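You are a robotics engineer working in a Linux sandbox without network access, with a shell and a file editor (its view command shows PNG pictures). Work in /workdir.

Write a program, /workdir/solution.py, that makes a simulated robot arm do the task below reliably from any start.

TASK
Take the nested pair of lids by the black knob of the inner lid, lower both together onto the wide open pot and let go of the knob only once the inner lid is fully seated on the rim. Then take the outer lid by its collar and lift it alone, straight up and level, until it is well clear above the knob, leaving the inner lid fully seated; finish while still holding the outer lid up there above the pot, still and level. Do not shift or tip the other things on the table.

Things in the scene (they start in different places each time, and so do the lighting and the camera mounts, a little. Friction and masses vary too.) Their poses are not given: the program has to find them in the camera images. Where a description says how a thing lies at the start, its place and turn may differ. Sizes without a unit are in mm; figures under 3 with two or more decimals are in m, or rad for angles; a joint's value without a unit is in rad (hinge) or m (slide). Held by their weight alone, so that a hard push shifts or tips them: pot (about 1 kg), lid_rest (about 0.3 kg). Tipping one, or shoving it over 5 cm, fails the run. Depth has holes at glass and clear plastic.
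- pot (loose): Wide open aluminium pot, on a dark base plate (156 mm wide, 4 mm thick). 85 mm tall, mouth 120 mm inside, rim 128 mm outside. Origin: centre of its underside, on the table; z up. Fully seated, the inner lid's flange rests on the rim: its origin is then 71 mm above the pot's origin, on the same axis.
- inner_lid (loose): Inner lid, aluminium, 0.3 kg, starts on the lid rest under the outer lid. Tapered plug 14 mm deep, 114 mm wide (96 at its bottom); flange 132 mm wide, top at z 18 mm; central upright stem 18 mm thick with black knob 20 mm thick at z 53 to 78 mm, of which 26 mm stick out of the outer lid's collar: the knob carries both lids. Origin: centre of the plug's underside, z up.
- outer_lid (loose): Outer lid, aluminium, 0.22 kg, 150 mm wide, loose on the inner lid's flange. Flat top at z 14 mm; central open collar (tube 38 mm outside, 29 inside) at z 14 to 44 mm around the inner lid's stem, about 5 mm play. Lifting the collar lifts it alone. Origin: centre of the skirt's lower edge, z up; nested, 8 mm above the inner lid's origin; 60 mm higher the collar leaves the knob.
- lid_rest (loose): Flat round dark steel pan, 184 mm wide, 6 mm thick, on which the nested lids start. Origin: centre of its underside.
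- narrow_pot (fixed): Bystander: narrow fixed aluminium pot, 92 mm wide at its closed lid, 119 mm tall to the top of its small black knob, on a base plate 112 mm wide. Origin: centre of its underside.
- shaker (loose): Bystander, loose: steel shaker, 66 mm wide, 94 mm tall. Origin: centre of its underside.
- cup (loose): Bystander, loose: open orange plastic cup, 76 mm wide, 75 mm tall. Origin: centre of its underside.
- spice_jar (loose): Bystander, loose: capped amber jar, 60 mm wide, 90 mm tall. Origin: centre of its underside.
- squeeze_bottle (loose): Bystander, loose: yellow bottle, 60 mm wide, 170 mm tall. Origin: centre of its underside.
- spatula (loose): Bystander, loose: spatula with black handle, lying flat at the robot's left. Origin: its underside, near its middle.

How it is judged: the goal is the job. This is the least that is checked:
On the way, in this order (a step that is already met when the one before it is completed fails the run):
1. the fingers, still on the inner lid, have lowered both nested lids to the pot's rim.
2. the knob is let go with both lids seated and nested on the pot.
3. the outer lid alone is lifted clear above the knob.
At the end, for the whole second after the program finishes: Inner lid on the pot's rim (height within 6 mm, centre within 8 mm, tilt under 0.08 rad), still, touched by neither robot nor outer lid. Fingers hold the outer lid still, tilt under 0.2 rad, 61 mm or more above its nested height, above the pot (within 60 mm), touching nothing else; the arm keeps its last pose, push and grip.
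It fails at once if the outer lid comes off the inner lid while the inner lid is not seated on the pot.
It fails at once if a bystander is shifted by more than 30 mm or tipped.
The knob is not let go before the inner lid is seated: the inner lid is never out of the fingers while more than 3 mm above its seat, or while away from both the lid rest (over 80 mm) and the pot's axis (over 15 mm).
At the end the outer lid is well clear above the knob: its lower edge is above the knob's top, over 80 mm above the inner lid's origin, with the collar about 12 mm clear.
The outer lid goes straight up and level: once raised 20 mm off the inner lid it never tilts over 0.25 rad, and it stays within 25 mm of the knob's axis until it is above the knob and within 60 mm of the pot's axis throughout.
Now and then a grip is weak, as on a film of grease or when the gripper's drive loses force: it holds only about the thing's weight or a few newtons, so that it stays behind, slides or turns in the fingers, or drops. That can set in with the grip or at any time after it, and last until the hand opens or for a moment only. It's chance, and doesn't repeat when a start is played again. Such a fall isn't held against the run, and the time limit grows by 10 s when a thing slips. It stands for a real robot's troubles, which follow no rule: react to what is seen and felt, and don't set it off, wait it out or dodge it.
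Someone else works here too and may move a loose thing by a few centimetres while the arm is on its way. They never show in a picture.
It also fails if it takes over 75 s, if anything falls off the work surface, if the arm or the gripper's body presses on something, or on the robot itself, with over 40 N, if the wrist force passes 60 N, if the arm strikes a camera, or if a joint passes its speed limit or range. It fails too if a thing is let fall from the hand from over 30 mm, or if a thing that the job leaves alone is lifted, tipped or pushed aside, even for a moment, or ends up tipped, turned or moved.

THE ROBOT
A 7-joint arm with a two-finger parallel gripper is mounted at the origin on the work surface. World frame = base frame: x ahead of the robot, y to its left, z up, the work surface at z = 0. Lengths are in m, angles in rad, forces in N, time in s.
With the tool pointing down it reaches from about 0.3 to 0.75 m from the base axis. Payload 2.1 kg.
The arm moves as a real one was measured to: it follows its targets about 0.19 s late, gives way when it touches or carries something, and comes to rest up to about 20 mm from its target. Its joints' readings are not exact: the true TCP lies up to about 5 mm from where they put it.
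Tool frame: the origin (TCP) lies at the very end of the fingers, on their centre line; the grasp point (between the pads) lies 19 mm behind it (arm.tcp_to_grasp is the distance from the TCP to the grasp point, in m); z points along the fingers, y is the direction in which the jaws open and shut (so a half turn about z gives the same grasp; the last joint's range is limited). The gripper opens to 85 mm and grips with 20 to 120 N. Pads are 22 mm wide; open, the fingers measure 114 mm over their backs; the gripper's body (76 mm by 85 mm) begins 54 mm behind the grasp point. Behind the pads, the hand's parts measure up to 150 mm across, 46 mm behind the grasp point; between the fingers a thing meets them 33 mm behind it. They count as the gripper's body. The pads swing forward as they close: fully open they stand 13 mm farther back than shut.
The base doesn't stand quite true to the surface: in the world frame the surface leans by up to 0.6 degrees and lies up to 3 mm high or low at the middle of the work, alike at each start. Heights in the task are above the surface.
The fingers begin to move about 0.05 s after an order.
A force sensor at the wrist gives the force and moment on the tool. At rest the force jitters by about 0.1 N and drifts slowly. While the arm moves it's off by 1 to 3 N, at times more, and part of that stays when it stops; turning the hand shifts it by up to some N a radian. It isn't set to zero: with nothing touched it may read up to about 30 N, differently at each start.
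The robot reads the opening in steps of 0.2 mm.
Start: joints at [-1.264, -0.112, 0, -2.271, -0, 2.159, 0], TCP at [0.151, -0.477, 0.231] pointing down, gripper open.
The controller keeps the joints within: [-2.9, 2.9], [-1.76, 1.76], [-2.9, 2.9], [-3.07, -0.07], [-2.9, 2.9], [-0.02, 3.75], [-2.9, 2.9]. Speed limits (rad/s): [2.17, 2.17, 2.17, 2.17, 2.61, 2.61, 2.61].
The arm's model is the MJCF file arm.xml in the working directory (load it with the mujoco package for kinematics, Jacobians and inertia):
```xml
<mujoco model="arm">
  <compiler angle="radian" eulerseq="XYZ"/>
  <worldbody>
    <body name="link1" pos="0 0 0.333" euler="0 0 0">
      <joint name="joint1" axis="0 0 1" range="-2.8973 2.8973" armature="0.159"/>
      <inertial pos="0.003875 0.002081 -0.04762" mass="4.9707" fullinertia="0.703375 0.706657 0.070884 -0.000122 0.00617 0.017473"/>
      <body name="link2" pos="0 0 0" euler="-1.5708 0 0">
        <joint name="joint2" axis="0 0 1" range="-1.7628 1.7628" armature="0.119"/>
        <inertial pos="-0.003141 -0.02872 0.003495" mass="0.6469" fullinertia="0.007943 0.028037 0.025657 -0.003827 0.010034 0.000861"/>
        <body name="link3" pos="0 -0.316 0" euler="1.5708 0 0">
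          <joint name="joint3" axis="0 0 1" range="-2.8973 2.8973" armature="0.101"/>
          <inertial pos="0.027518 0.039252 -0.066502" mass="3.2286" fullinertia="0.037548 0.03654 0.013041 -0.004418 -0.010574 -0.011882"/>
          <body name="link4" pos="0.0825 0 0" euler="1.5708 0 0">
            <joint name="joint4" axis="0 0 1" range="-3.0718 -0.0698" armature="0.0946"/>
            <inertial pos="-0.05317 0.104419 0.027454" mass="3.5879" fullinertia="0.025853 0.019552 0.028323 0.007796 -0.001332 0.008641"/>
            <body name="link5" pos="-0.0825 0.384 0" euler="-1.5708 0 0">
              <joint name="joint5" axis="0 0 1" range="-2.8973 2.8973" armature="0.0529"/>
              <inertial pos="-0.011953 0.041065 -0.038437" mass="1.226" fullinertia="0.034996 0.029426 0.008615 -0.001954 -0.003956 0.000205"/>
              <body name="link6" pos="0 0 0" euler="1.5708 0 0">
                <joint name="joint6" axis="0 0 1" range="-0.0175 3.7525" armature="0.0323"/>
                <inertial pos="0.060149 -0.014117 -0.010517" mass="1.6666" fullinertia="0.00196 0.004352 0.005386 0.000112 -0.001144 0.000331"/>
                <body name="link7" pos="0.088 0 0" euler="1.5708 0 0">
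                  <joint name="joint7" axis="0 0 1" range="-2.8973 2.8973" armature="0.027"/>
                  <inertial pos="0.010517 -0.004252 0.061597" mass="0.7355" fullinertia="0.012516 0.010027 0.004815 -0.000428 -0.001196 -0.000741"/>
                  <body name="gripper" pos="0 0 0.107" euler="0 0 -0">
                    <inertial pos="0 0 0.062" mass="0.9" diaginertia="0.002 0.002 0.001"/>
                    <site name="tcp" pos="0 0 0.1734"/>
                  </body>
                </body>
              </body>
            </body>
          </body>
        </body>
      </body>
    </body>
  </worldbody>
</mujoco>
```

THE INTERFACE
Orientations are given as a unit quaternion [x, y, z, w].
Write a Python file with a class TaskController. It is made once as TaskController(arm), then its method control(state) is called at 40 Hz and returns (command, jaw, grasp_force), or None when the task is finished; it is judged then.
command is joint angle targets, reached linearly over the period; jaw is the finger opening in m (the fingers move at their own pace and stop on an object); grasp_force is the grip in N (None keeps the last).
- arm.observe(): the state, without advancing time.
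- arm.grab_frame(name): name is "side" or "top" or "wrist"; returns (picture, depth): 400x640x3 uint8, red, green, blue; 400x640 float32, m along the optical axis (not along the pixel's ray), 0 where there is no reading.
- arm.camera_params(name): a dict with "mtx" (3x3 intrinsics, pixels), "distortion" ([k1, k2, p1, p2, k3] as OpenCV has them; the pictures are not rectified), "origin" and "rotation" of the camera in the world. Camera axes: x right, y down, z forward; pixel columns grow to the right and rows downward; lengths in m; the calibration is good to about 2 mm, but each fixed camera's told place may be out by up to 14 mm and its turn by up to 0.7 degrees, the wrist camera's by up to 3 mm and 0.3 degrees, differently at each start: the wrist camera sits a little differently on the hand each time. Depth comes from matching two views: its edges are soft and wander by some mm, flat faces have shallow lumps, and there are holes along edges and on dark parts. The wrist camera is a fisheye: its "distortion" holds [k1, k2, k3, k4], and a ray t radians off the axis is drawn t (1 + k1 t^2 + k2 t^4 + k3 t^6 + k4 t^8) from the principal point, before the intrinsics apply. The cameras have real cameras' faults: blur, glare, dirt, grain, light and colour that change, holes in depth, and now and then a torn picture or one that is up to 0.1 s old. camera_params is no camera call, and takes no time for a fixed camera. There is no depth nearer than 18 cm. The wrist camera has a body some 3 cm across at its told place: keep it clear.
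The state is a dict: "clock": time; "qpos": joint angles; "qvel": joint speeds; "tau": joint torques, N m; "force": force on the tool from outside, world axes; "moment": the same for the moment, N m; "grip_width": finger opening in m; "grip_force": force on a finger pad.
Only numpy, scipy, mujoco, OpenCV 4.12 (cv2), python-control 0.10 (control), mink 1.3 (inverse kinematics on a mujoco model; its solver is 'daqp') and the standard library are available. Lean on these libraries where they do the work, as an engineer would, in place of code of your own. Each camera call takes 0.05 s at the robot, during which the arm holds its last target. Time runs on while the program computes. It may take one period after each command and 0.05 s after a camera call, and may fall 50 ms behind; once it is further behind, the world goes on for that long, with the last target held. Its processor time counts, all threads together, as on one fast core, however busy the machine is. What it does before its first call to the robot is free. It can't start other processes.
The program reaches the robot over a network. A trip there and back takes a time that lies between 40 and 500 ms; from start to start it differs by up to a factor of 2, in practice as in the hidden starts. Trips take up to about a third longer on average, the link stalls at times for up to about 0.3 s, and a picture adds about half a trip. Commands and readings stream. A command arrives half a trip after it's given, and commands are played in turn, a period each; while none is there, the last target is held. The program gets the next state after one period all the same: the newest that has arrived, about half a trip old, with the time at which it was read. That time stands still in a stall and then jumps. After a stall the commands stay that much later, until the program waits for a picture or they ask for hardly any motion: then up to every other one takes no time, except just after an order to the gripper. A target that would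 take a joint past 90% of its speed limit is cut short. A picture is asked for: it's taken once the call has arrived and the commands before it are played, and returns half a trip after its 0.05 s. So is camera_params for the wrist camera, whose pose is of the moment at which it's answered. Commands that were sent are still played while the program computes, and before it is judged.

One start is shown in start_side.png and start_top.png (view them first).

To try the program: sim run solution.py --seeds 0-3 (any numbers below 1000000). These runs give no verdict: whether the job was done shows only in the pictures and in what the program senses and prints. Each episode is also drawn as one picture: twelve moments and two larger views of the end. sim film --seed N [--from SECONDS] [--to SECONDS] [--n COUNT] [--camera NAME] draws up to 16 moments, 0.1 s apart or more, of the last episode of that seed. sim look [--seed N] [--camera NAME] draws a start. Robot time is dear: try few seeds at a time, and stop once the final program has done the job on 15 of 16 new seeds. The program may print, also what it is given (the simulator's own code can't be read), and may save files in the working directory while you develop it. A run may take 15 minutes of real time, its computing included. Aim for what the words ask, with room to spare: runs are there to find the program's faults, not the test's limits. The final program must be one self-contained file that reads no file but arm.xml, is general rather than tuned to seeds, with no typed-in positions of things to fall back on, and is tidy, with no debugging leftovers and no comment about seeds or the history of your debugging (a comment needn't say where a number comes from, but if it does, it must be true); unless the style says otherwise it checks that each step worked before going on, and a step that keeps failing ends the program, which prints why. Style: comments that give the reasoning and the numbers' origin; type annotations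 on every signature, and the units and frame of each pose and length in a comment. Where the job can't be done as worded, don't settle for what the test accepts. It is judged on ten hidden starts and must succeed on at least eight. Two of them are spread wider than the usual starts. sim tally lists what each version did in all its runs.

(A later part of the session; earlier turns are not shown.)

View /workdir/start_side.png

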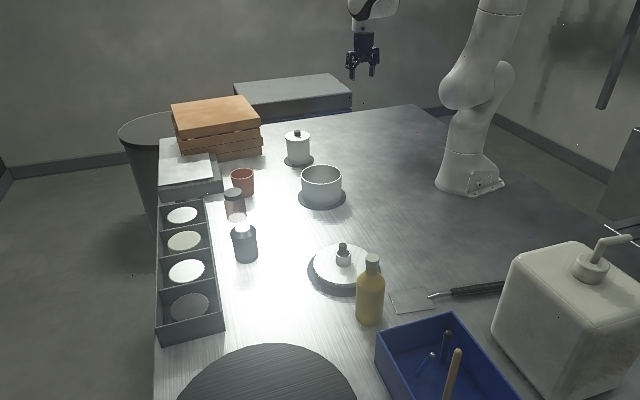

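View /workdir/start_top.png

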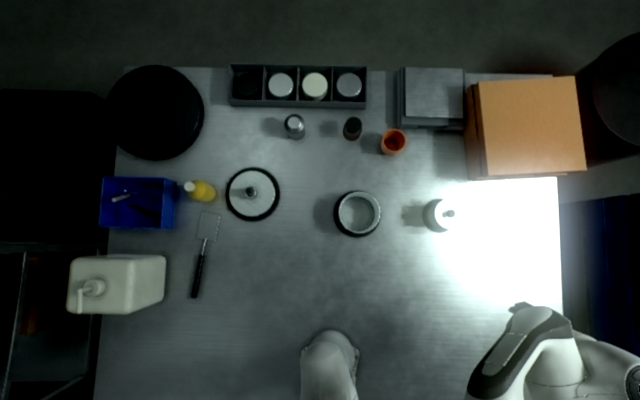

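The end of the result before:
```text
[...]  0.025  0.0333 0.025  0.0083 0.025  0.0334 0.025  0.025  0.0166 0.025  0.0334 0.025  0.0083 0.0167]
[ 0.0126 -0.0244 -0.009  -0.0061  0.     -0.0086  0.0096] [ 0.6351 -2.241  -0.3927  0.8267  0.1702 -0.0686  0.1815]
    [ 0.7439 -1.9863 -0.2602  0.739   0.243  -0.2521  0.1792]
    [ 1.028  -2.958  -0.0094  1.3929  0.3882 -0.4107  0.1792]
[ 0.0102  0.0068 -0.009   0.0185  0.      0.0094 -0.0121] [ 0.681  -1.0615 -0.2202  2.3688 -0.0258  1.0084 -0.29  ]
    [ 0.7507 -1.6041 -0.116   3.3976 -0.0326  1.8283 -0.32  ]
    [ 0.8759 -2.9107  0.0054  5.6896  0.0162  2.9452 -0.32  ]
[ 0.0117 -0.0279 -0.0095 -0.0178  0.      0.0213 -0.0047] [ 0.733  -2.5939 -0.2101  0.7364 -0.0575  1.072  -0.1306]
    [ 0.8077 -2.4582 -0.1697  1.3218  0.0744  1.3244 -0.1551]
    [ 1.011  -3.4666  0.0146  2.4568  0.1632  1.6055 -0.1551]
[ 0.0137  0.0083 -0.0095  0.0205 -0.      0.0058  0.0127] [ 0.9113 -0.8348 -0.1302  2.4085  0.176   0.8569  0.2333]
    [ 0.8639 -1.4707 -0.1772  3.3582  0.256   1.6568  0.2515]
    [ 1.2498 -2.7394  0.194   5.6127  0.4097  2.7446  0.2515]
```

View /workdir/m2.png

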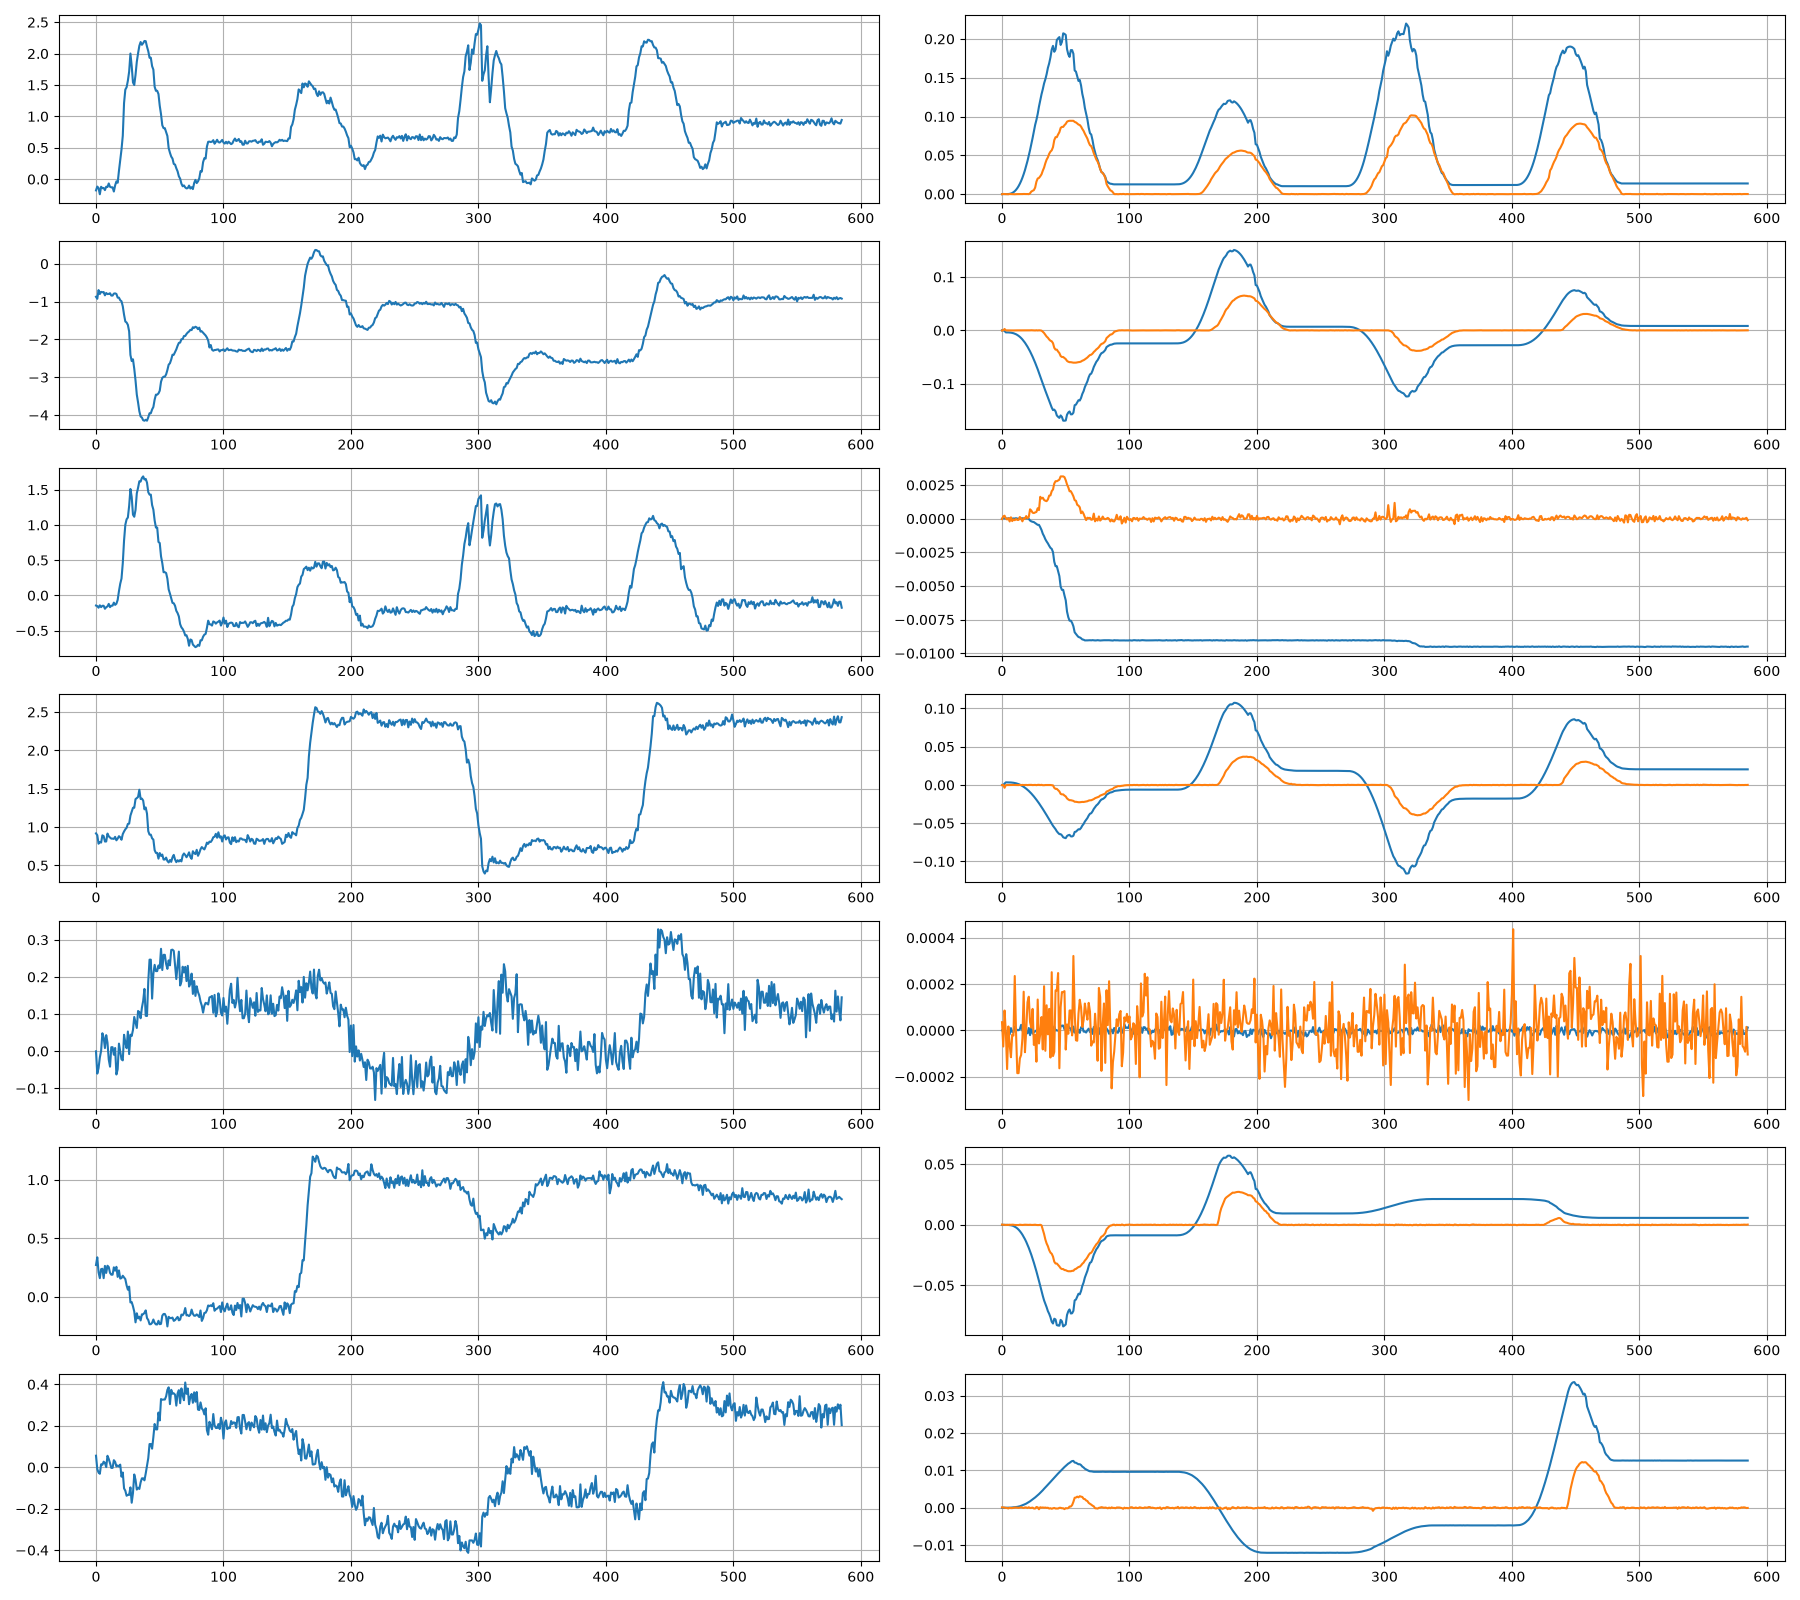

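```bash
cd /workdir; cat > id2.py <<'E'
import pickle,glob,cv2,numpy as np,mujoco
from scipy.optimize import least_squares
np.set_printoptions(precision=3,suppress=True,linewidth=160)
m=mujoco.MjModel.from_xml_path('arm.xml');d=mujoco.MjData(m)
fr,log=pickle.load(open(sorted(glob.glob('data/p_*'))[0],'rb'))
t=np.array([l[0]['clock'] for l in log]);q=np.array([l[0]['qpos'] for l in log]);c=np.array([l[1] for l in log])
v=np.array([l[0]['qvel'] for l in log]);tau=np.array([l[0]['tau'] for l in log])
for i in (110,245,375,510):
  d.qpos[:]=q[i];mujoco.mj_forward(m,d);e=c[i]-q[i];print(tau[i:i+15].mean(0)-d.qfrc_bias)
  for off in (0.1734,):
    J=np.zeros((6,7)); mujoco.mj_jac(m,d,J[:3],J[3:],d.site_xpos[0]-off*d.site_xmat[0].reshape(3,3)[:,2],m.nbody-1)
    K=np.diag([40,30,50,25,35,25,10])+J.T@np.diag([400]*3+[15]*3)@J;print('   ',K@e)
E
python id2.py
```

```text
[ 0.612 -2.299 -0.382  0.83   0.109 -0.092  0.205]
    [ 0.651 -2.347 -0.312  0.875  0.109 -0.066  0.18 ]
[ 0.641 -1.077 -0.219  2.358 -0.071  0.969 -0.307]
    [ 0.716 -1.084 -0.148  2.404 -0.078  1.011 -0.32 ]
[ 0.847 -2.618 -0.159  0.715  0.014  0.983 -0.139]
    [ 0.837 -2.629 -0.154  0.762 -0.009  1.029 -0.164]
[ 0.895 -0.9   -0.117  2.389  0.125  0.859  0.281]
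    [ 0.819 -0.943 -0.208  2.425  0.118  0.881  0.252]
```

```bash
cd /workdir; cat > v2.py <<'E'
import pickle,glob,cv2,numpy as np,sys
from scipy.spatial.transform import Rotation as Ro
import matplotlib.pyplot as plt
def cloud(f):
    n,a,b,c,st=f
    u,v=np.meshgrid(np.arange(640.),np.arange(400.));uv=np.stack([u,v],-1).reshape(-1,1,2)
    r=(cv2.fisheye.undistortPoints if n=='wrist' else cv2.undistortPoints)(uv,c['mtx'],c['distortion']).reshape(-1,2)
    P=np.c_[r,np.ones(len(r))]*b.reshape(-1,1)
    P=P[(b.ravel()>0)&(np.abs(r).max(1)<2.5)]
    return P@Ro.from_quat(c['rotation']).as_matrix().T+c['origin']
if __name__=='__main__':
  fs=sorted(glob.glob('data/p_*'))
  fig,a=plt.subplots(4,2,figsize=(20,18))
  for k,f in enumerate(fs):
    fr,log=pickle.load(open(f,'rb'))
    for i,j in enumerate((0,1,5,7)):
        P=cloud(fr[j]);P=P[(P[:,0]>.3)&(P[:,0]<.8)&(abs(P[:,1])<.5)];P=P[np.argsort(P[:,2])]
        a[i,k].scatter(-P[:,1],P[:,0],c=P[:,2],s=3,vmin=-.02,vmax=.12,cmap='turbo');a[i,k].set_aspect(1)
  plt.tight_layout();plt.savefig('m2.png',dpi=90)
  fr,log=pickle.load(open(fs[0],'rb'))
  g=lambda x:cv2.resize(((x[...,::-1]/255.)**.6*255).astype('u1'),None,fx=4,fy=4,interpolation=cv2.INTER_CUBIC)
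  cv2.imwrite('m.png',np.hstack([g(fr[5][1][120:280,270:430]),g(fr[7][1][170:330,230:390])]))
E
python v2.py
```

View /workdir/m2.png

View /workdir/m.png

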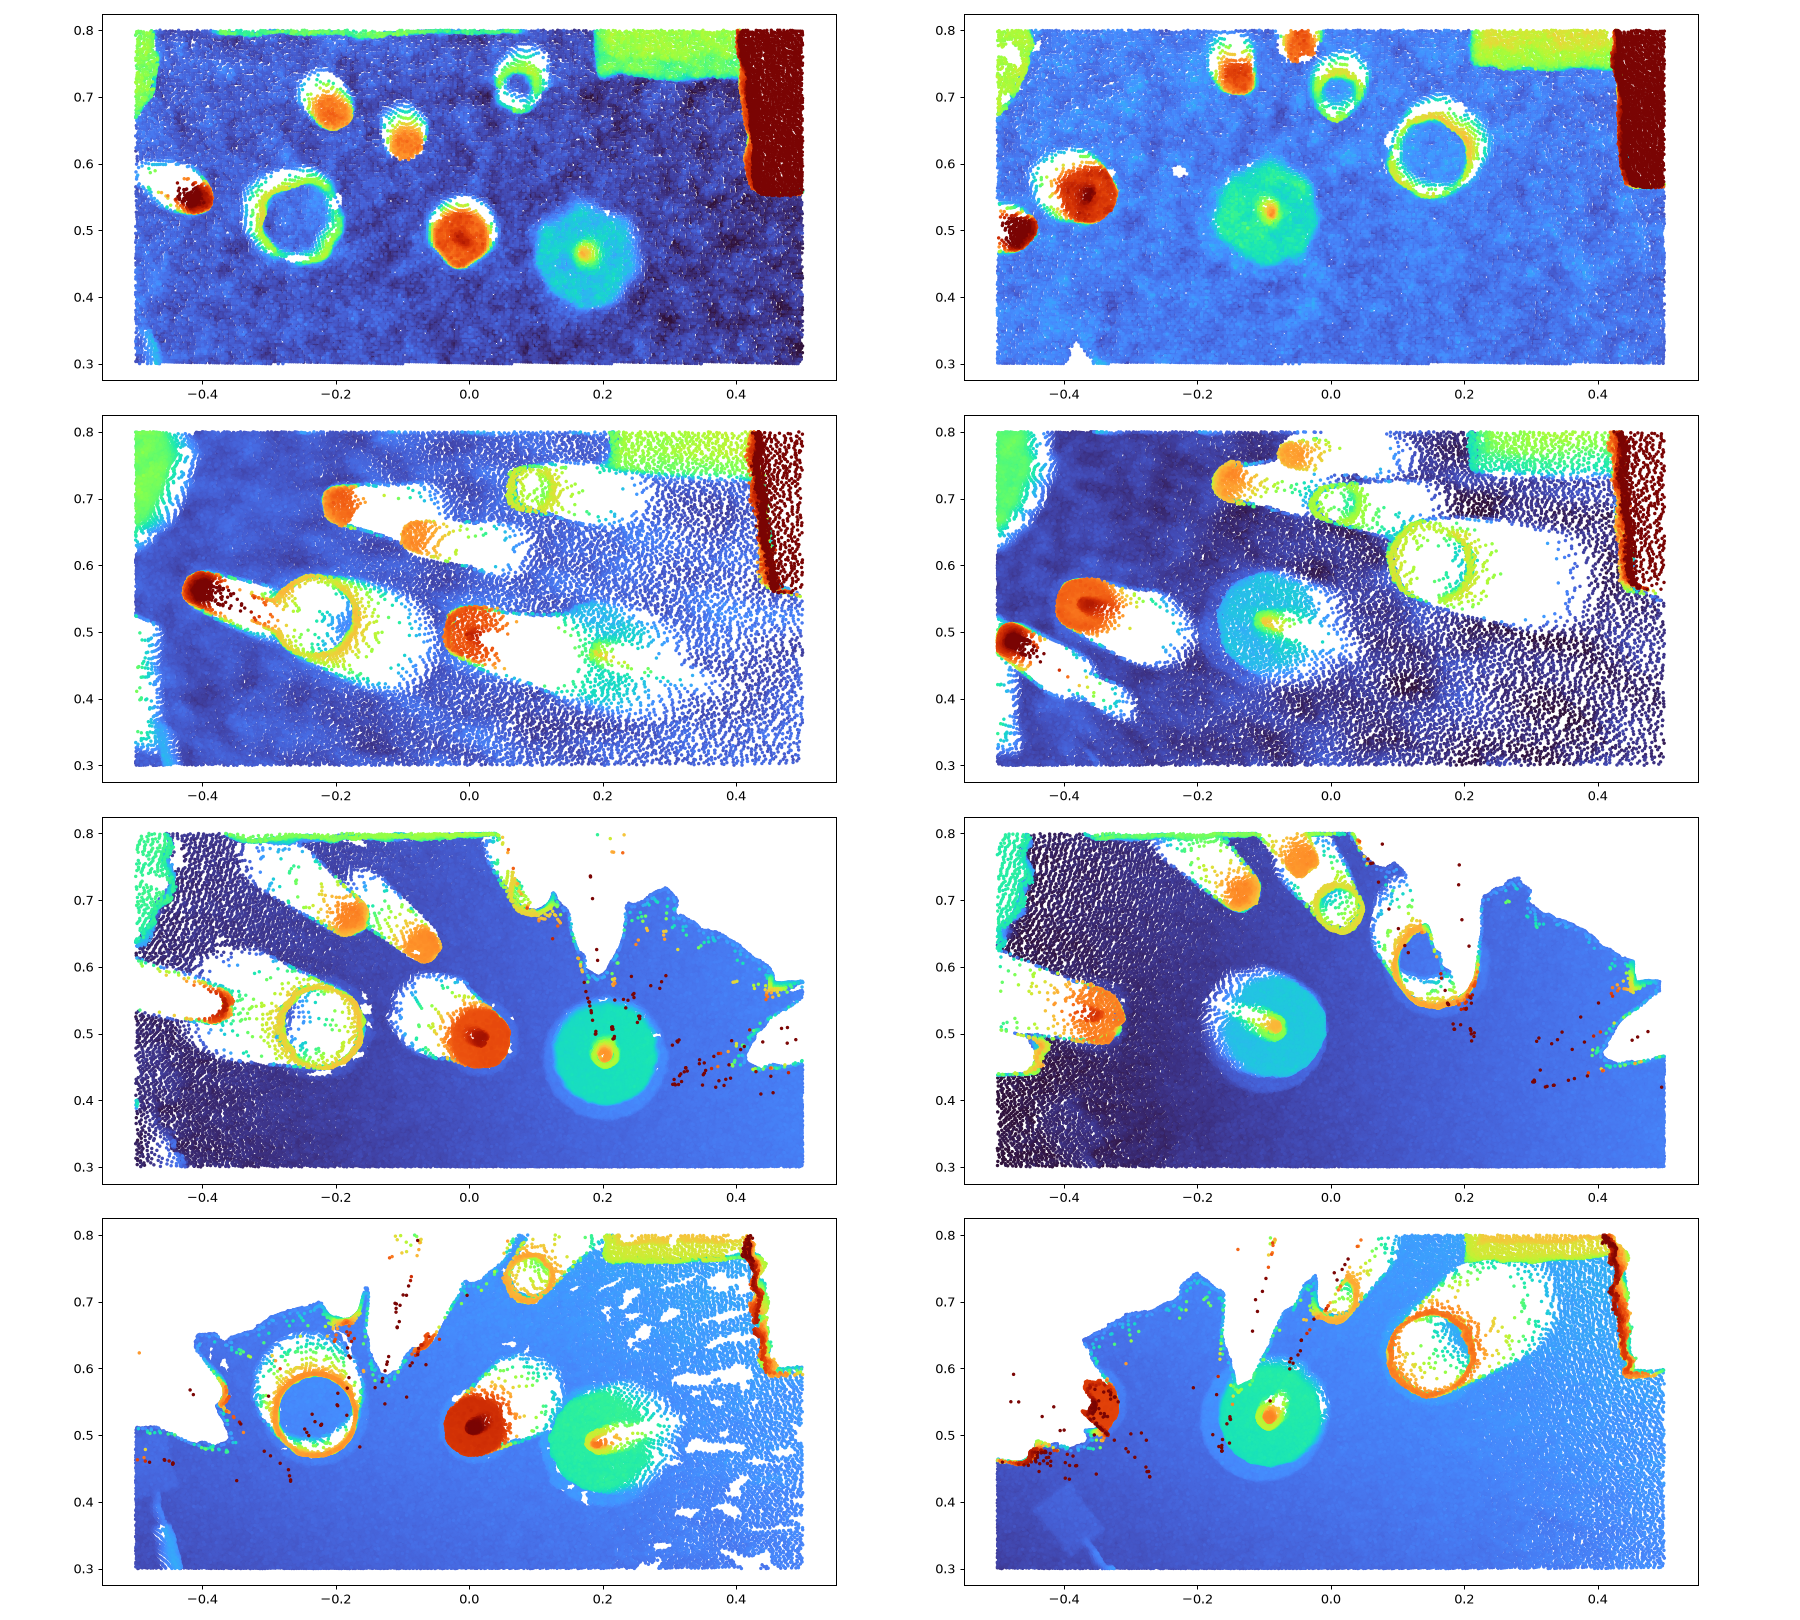

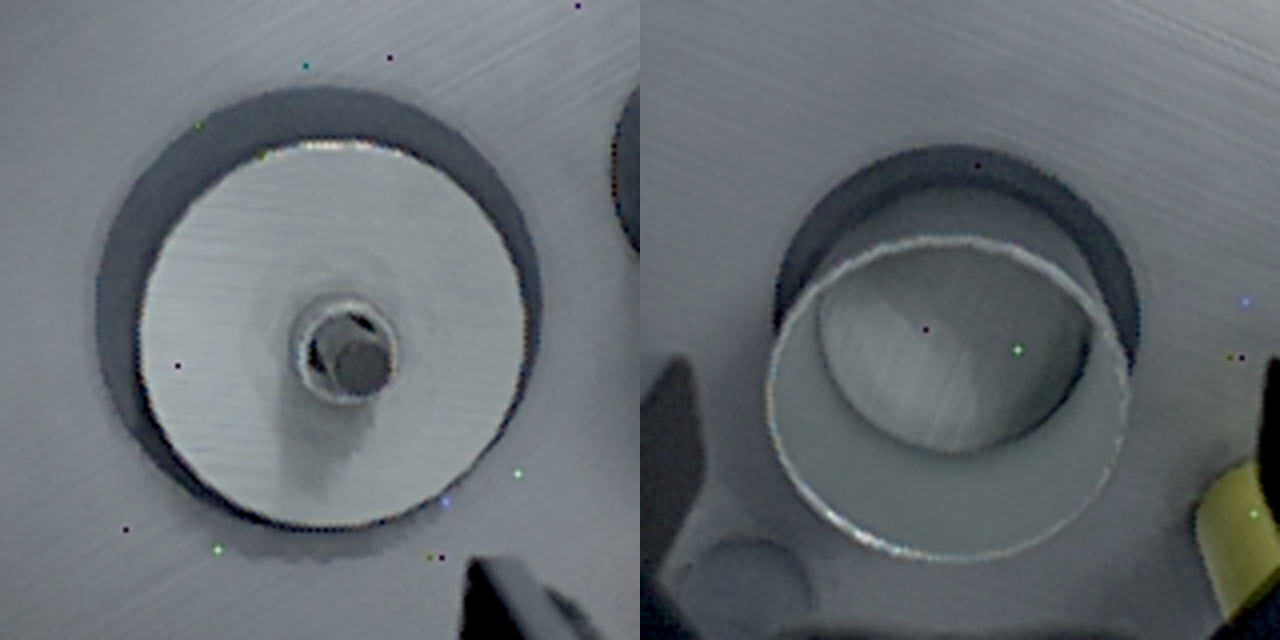

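```bash
cd /workdir; cat > v3.py <<'E'
import pickle,glob,cv2,numpy as np,sys
from scipy.spatial.transform import Rotation as Ro
import matplotlib.pyplot as plt
np.set_printoptions(precision=4,suppress=True,linewidth=160)
fs=sorted(glob.glob('data/p_*'))
fig,ax=plt.subplots(5,2,figsize=(16,22))
for k,f in enumerate(fs):
    fr,log=pickle.load(open(f,'rb'))
    for i,j in enumerate((2,4,5,6,7)):
        n,a,b,c,st=fr[j]
        u,v=np.meshgrid(np.arange(640.),np.arange(400.));uv=np.stack([u,v],-1).reshape(-1,1,2)
        r=cv2.fisheye.undistortPoints(uv,c['mtx'],c['distortion']).reshape(-1,2)
        R=Ro.from_quat(c['rotation']).as_matrix()
        P=(np.c_[r,np.ones(len(r))]*b.reshape(-1,1))@R.T+c['origin']
        ok=(b.ravel()>0)&(np.abs(r).max(1)<1.2)&(abs(P[:,2])<.02)
        for it in range(5):
            A=np.c_[P[:,:2]-c['origin'][:2],np.ones(len(P))];w=np.linalg.lstsq(A[ok],P[ok,2],rcond=None)[0];ok&=abs(P[:,2]-A@w)<.004
        print(k,j,w,'cam normal',R.T@np.r_[-w[:2],1],c['origin'])
        ax[i,k].imshow(P[:,2].reshape(400,640),vmin=-.02,vmax=.02,cmap='turbo')
plt.tight_layout();plt.savefig('m2.png',dpi=80)
E
python v3.py
```

View /workdir/m2.png

```text
0 2 [-0.0074 -0.0121 -0.0057] cam normal [ 0.0123  0.2419 -0.9703] [ 0.1321 -0.4106  0.3675]
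0 4 [-0.0015 -0.0189 -0.0043] cam normal [ 0.0125  0.2444 -0.9698] [ 0.257  -0.2555  0.4362]
0 5 [ 0.0052 -0.0192 -0.0038] cam normal [ 0.0148  0.2317 -0.9729] [ 0.3865 -0.2127  0.3879]
0 6 [ 0.0144 -0.0171 -0.0039] cam normal [ 0.016   0.2211 -0.9754] [0.3865 0.0011 0.3881]
0 7 [ 0.022  -0.0116 -0.0041] cam normal [ 0.0189  0.2333 -0.9725] [0.3826 0.1904 0.3878]
1 2 [-0.0103 -0.013  -0.0064] cam normal [ 0.0153  0.2418 -0.9703] [ 0.1321 -0.4106  0.3675]
1 4 [-0.0034 -0.0206 -0.0053] cam normal [ 0.0151  0.2445 -0.9698] [ 0.257  -0.2555  0.4362]
1 5 [ 0.0041 -0.0212 -0.0046] cam normal [ 0.0171  0.2318 -0.9729] [ 0.3865 -0.2127  0.3879]
1 6 [ 0.014  -0.02   -0.0048] cam normal [ 0.0189  0.2215 -0.9753] [0.3865 0.0014 0.3881]
1 7 [ 0.0222 -0.0147 -0.005 ] cam normal [ 0.0218  0.2343 -0.9723] [0.3826 0.1904 0.3878]
```

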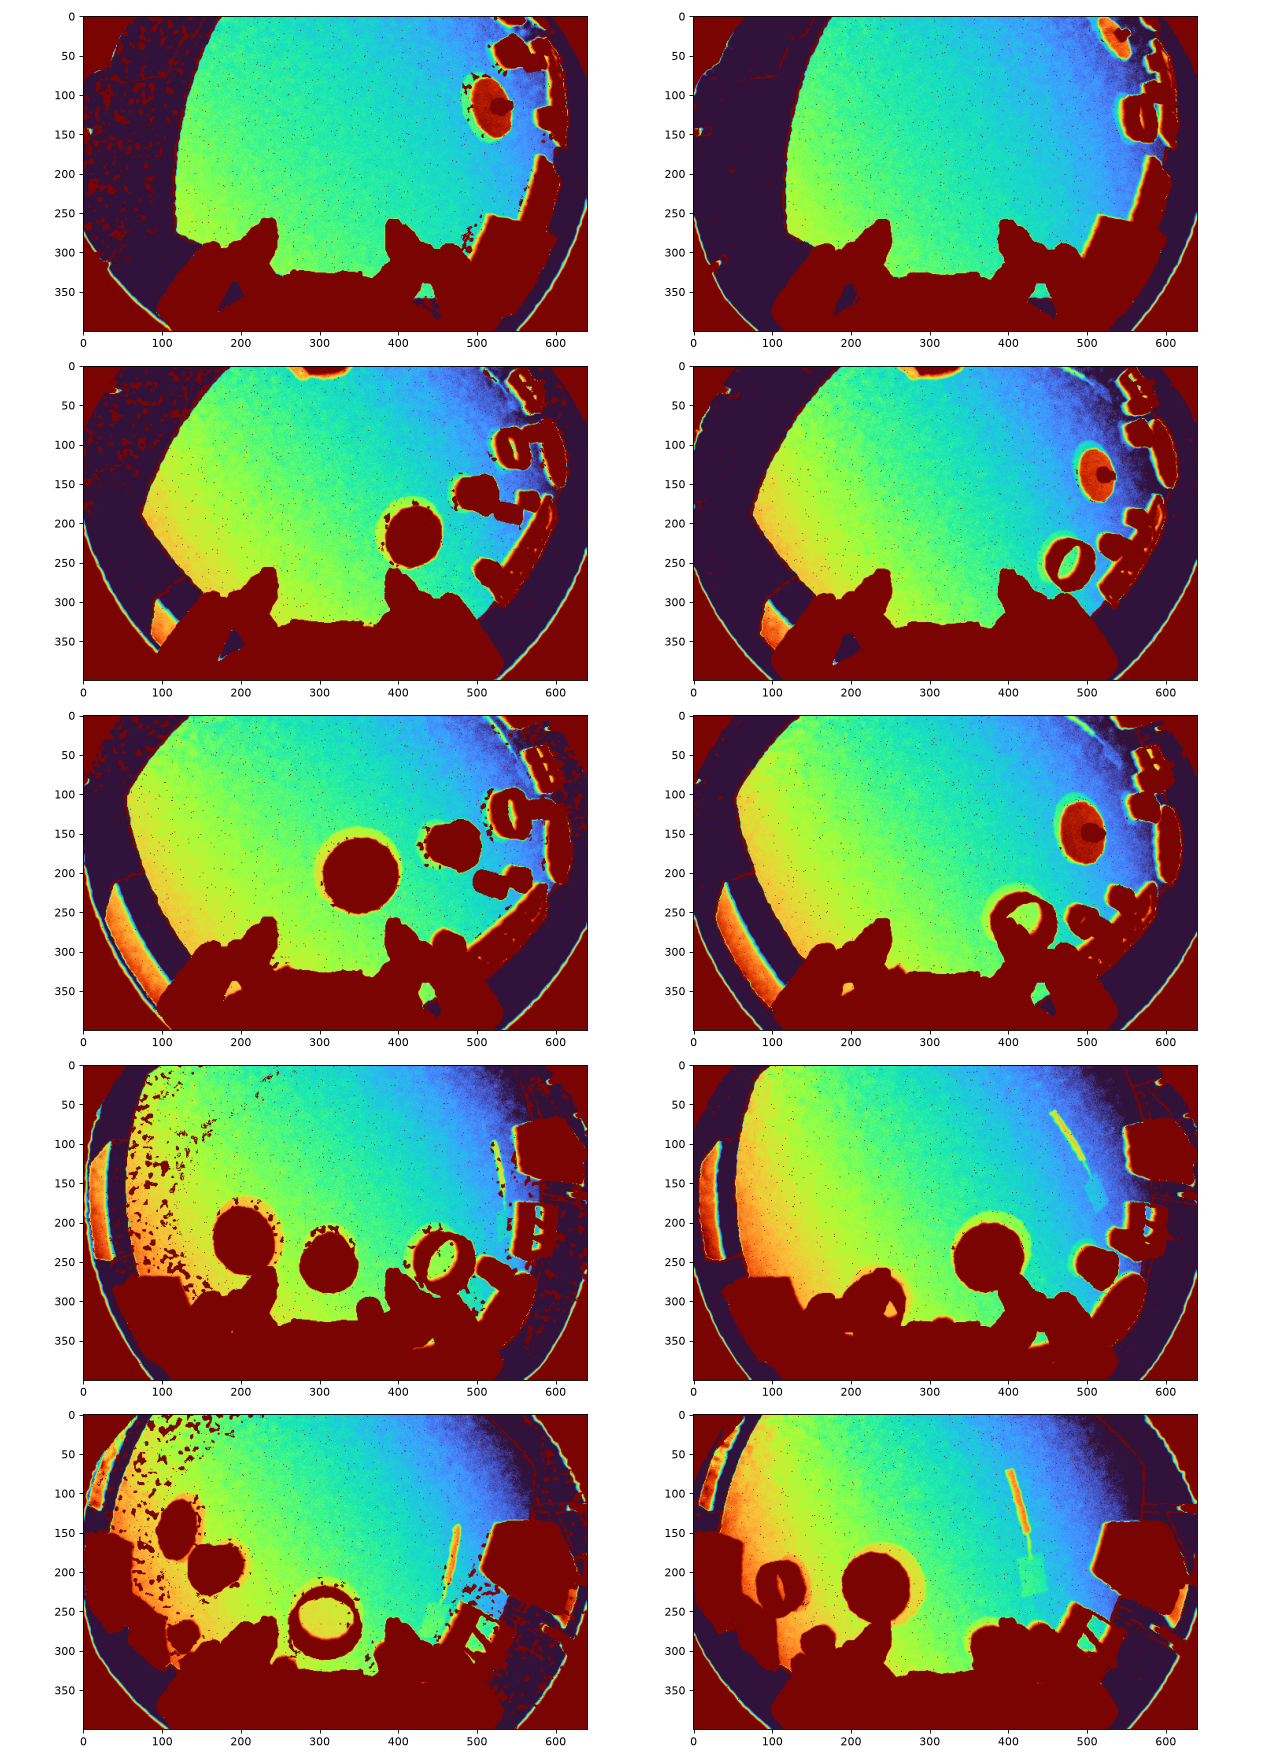

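```bash
cd /workdir; cat > core.py <<'E'
import numpy as np, mujoco, mink, cv2
from collections import deque
from scipy.spatial.transform import Rotation
DT=0.025
KQ=np.diag([40.,30,50,25,35,25,10]); KX=np.diag([400.]*3+[15.]*3)
FRIC=np.array([.7,.72,.4,.78,.4,.48,.27])
def down(yaw): return Rotation.from_euler('z',yaw).as_matrix()@np.diag([1.,-1,-1])
class Servo:
    def __init__(s,q):
        s.m=mujoco.MjModel.from_xml_path('arm.xml'); s.d=mujoco.MjData(s.m)
        s.cfg=mink.Configuration(s.m); s.cfg.update(q)
        s.task=mink.FrameTask('tcp','site',1.0,0.3)
        s.post=mink.PostureTask(s.m,cost=[0,0,.05,0,0,0,0]); s.post.set_target(np.zeros(7))
        s.lim=[mink.ConfigurationLimit(s.m)]
        s.p,s.R=s.fk(q); s.model=deque([q.copy()]*24,24); s.I=np.zeros(7); s.s=np.zeros(7); s.load=0.; s.ki=1.2
    def fk(s,q):
        s.d.qpos[:]=q; mujoco.mj_kinematics(s.m,s.d); mujoco.mj_comPos(s.m,s.d)
        return s.d.site_xpos[0].copy(), s.d.site_xmat[0].reshape(3,3).copy()
    def step(s,qm):
        s.task.set_target(mink.SE3.from_rotation_and_translation(mink.SO3.from_matrix(s.R),s.p))
        for _ in range(2):
            s.cfg.integrate_inplace(mink.solve_ik(s.cfg,[s.task,s.post],DT,'daqp',damping=1e-6,limits=s.lim),DT)
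        q=s.cfg.q; s.qref=q
        s.model.append(s.model[-1]+(q-s.model[-1])*DT/.17)
        past=np.array(s.model)[:-3]; e=past-qm; k=np.argmin((e**2).sum(1)); err=e[k]; s.k=k; s.err=err
        p,R=s.fk(q); J=np.zeros((6,7)); b=s.m.body('gripper').id
        mujoco.mj_jacBody(s.m,s.d,J[:3],J[3:],b); K=KQ+J.T@KX@J
        Jt=np.zeros((3,7)); mujoco.mj_jacSite(s.m,s.d,Jt,None,0)
        want=q-s.model[-1]+err
        s.s=np.clip(s.s+np.clip(want/.002,-.4,.4)*(abs(want)>.0003),-1,1)
        slow=np.abs(q-s.model[0]).max()<.15
        if slow: s.I=np.clip(s.I+s.ki*DT*K@(err-np.clip(err,-.0004,.0004)),-2,2)
        tau=FRIC*s.s+s.I+Jt[2]*(3.7+s.load)
        return q+np.linalg.solve(K,tau)
E
cat > probe2.py <<'E'
import sys; sys.path.insert(0,'/workdir')
import pickle,time,os
exec(open('core.py').read())
class TaskController:
    def __init__(s, arm):
        s.arm=arm; s.log=[]; s.fr=[]; s.g=s.run(); s.jaw=0.085; s.sv=Servo(np.array([-1.264,-0.1074,0,-2.274,0,2.159,0]))
    def grab(s,n):
        a,b=s.arm.grab_frame(n); c=s.arm.camera_params(n); s.fr.append((n,a,b,c,s.arm.observe()))
    def mv(s,p,yaw,T,w=50):
        p0,R0=s.sv.p.copy(),s.sv.R; p=np.array(p); rv=Rotation.from_matrix(down(yaw)@R0.T).as_rotvec(); n=int(T*40)
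        for i in range(1,n+1):
            u=i/n; u=u**3*(10-15*u+6*u*u); s.sv.p=p0+(p-p0)*u; s.sv.R=Rotation.from_rotvec(rv*u).as_matrix()@R0; yield
        for i in range(w): yield
        a,B=s.sv.fk(s.st['qpos']); print(p,np.round((a-p)*1000,1),Rotation.from_matrix(s.sv.R@B.T).as_rotvec().round(4),s.sv.I.round(2))
    def run(s):
        for n in('top','side','wrist'): s.grab(n); yield
        for p,y,T in (([.5,-.25,.25],-.5,2.5),([.5,-.2,.2],-2.0,2),([.55,-.1,.2],0,2.5),([.5,.0,.3],1.5,2),([.5,.2,.22],1.5,1.5),([.58,.2,.22],0,2),([.58,.2,.32],0,2.5),([.55,.0,.2],-1.5,2)):
            yield from s.mv(p,y,T)
            s.grab('wrist'); yield
        s.jaw=0.02
        for i in range(40): yield
        s.grab('wrist')
        pickle.dump((s.fr,s.log),open(f'data/q_{time.time():.0f}_{os.getpid()}.pkl','wb'))
    def control(s,st):
        s.st=st
        try: next(s.g)
        except StopIteration: return None
        c=s.sv.step(st['qpos'])
        s.log.append((st,c,s.sv.qref.copy(),s.sv.err,s.sv.I.copy(),s.sv.s.copy(),s.sv.k))
        return c,s.jaw,40
E
sim run probe2.py --seeds 2-4; ls data
```

```text
seed 2: ran (36.19 s, 0.09 s of it while the program computed)
  peaks (forces smoothed over 0.04 s; joint_speed as a share of its limit): {'wrist_N': 1.53, 'joint_speed': 0.55}
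  printed:
    [ 0.5  -0.25  0.25] [-1.7 -2.5  0.3] [-0.0005 -0.0007  0.0044] [-0.39  0.21 -0.5  -0.08 -0.06 -0.01 -0.1 ]
    [ 0.5 -0.2  0.2] [ 0.1 -0.8 -0.3] [-0.0012 -0.0028 -0.0072] [ 0.18 -0.14 -0.3  -0.05 -0.02  0.31 -0.05]
    [ 0.55 -0.1   0.2 ] [-0.2 -0.1  0.3] [0.0003 0.002  0.0046] [ 0.21  0.27 -0.39 -0.07 -0.02  0.04 -0.04]
    [0.5 0.  0.3] [ 1.  -0.4 -1.1] [-0.     -0.0022  0.0023] [ 0.2  -0.15 -0.4  -0.17 -0.03 -0.01 -0.06]
    [0.5  0.2  0.22] [ 0.7 -3.3  2. ] [ 0.0002 -0.0007  0.0003] [-0.44  0.   -0.87  0.17 -0.    0.24  0.06]
    [0.58 0.2  0.22] [ 0.4 -0.7  0.4] [-0.0004  0.0018 -0.0003] [ 0.2   0.27 -0.33 -0.01  0.02  0.07  0.05]
    [0.58 0.2  0.32] [-0.2 -0.4  0.4] [0.0001 0.0001 0.0001] [ 0.56 -0.02  0.15 -0.11  0.06  0.02  0.06]
    [0.55 0.   0.2 ] [ 0.1  2.2 -0.1] [ 0.0001 -0.003  -0.0077] [ 0.88 -0.49  0.48  0.19  0.07  0.35  0.05]
seed 3: ran (36.66 s)
  peaks (forces smoothed over 0.04 s; joint_speed as a share of its limit): {'wrist_N': 0.98, 'joint_speed': 0.56}; upsets: ['pot was moved 25 mm at 7.4 s']
  printed:
    [ 0.5  -0.25  0.25] [-1.7 -2.9  0.2] [-0.0006 -0.0011  0.0047] [-0.45  0.28 -0.53 -0.08 -0.06 -0.01 -0.11]
    [ 0.5 -0.2  0.2] [ 0.1 -0.9 -0.4] [-0.0014 -0.0031 -0.0077] [ 0.17 -0.16 -0.27 -0.04 -0.02  0.32 -0.05]
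    [ 0.55 -0.1   0.2 ] [-0.2 -0.1  0.4] [0.0004 0.0024 0.005 ] [ 0.18  0.28 -0.4  -0.07 -0.02  0.03 -0.04]
    [0.5 0.  0.3] [ 1.  -0.6 -1.7] [-0.0001 -0.0022  0.0026] [ 0.09 -0.06 -0.46 -0.27 -0.04  0.01 -0.07]
    [0.5  0.2  0.22] [ 0.7 -3.2  1.8] [-0.0001  0.0002  0.0003] [-0.3  -0.03 -0.72  0.13 -0.    0.19  0.05]
    [0.58 0.2  0.22] [ 0.3 -0.4  0.4] [-0.0004  0.0018 -0.0006] [ 0.2   0.27 -0.31 -0.01  0.01  0.06  0.05]
    [0.58 0.2  0.32] [-0.  -0.5  0.4] [0.0001 0.0001 0.0003] [ 0.4  -0.12 -0.04 -0.03  0.04  0.03  0.07]
    [0.55 0.   0.2 ] [0.  0.8 0.8] [ 0.     -0.0016 -0.0027] [ 0.62 -0.59  0.18 -0.01  0.03  0.32  0.01]
seed 4: ran (36.13 s, 0.07 s of it while the program computed)
  peaks (forces smoothed over 0.04 s; joint_speed as a share of its limit): {'wrist_N': 1.0, 'joint_speed': 0.56}
  printed:
    [ 0.5  -0.25  0.25] [-1.9 -2.8  0.3] [-0.0006 -0.001   0.0048] [-0.52  0.24 -0.67 -0.08 -0.07 -0.01 -0.1 ]
    [ 0.5 -0.2  0.2] [ 0.2 -0.9 -0.3] [-0.0011 -0.0026 -0.0077] [ 0.23 -0.15 -0.32 -0.04 -0.02  0.31 -0.05]
    [ 0.55 -0.1   0.2 ] [-0.2 -0.1  0.4] [0.0004 0.0022 0.0042] [ 0.27  0.28 -0.31 -0.07 -0.02  0.03 -0.04]
    [0.5 0.  0.3] [ 1.1 -0.2 -1.1] [-0.     -0.0014  0.002 ] [ 0.24 -0.15 -0.32 -0.17 -0.03  0.   -0.07]
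    [0.5  0.2  0.22] [ 0.5 -3.1  1.9] [ 0.0001 -0.0002 -0.    ] [-0.27 -0.03 -0.73  0.12 -0.01  0.19  0.05]
    [0.58 0.2  0.22] [ 0.3 -0.4  0.4] [-0.0005  0.0017 -0.0007] [ 0.19  0.27 -0.36 -0.01  0.01  0.07  0.05]
    [0.58 0.2  0.32] [-0.1 -0.5  0.3] [0.0001 0.0001 0.0003] [ 0.31 -0.1  -0.2  -0.06  0.03  0.02  0.07]
    [0.55 0.   0.2 ] [-0.   0.4  0.6] [ 0.     -0.0018 -0.0014] [ 0.51 -0.55 -0.01 -0.03  0.02  0.32  0.01]
seed 2 drawn, picture: /workdir/pics/film_5_2.png
seed 3 drawn, picture: /workdir/pics/film_5_3.png
seed 4 drawn, picture: /workdir/pics/film_5_4.png
3 run
p_1799216876_1350.pkl
p_1799216877_1349.pkl
q_1799217196_3967.pkl
q_1799217197_3968.pkl
q_1799217197_3969.pkl
```

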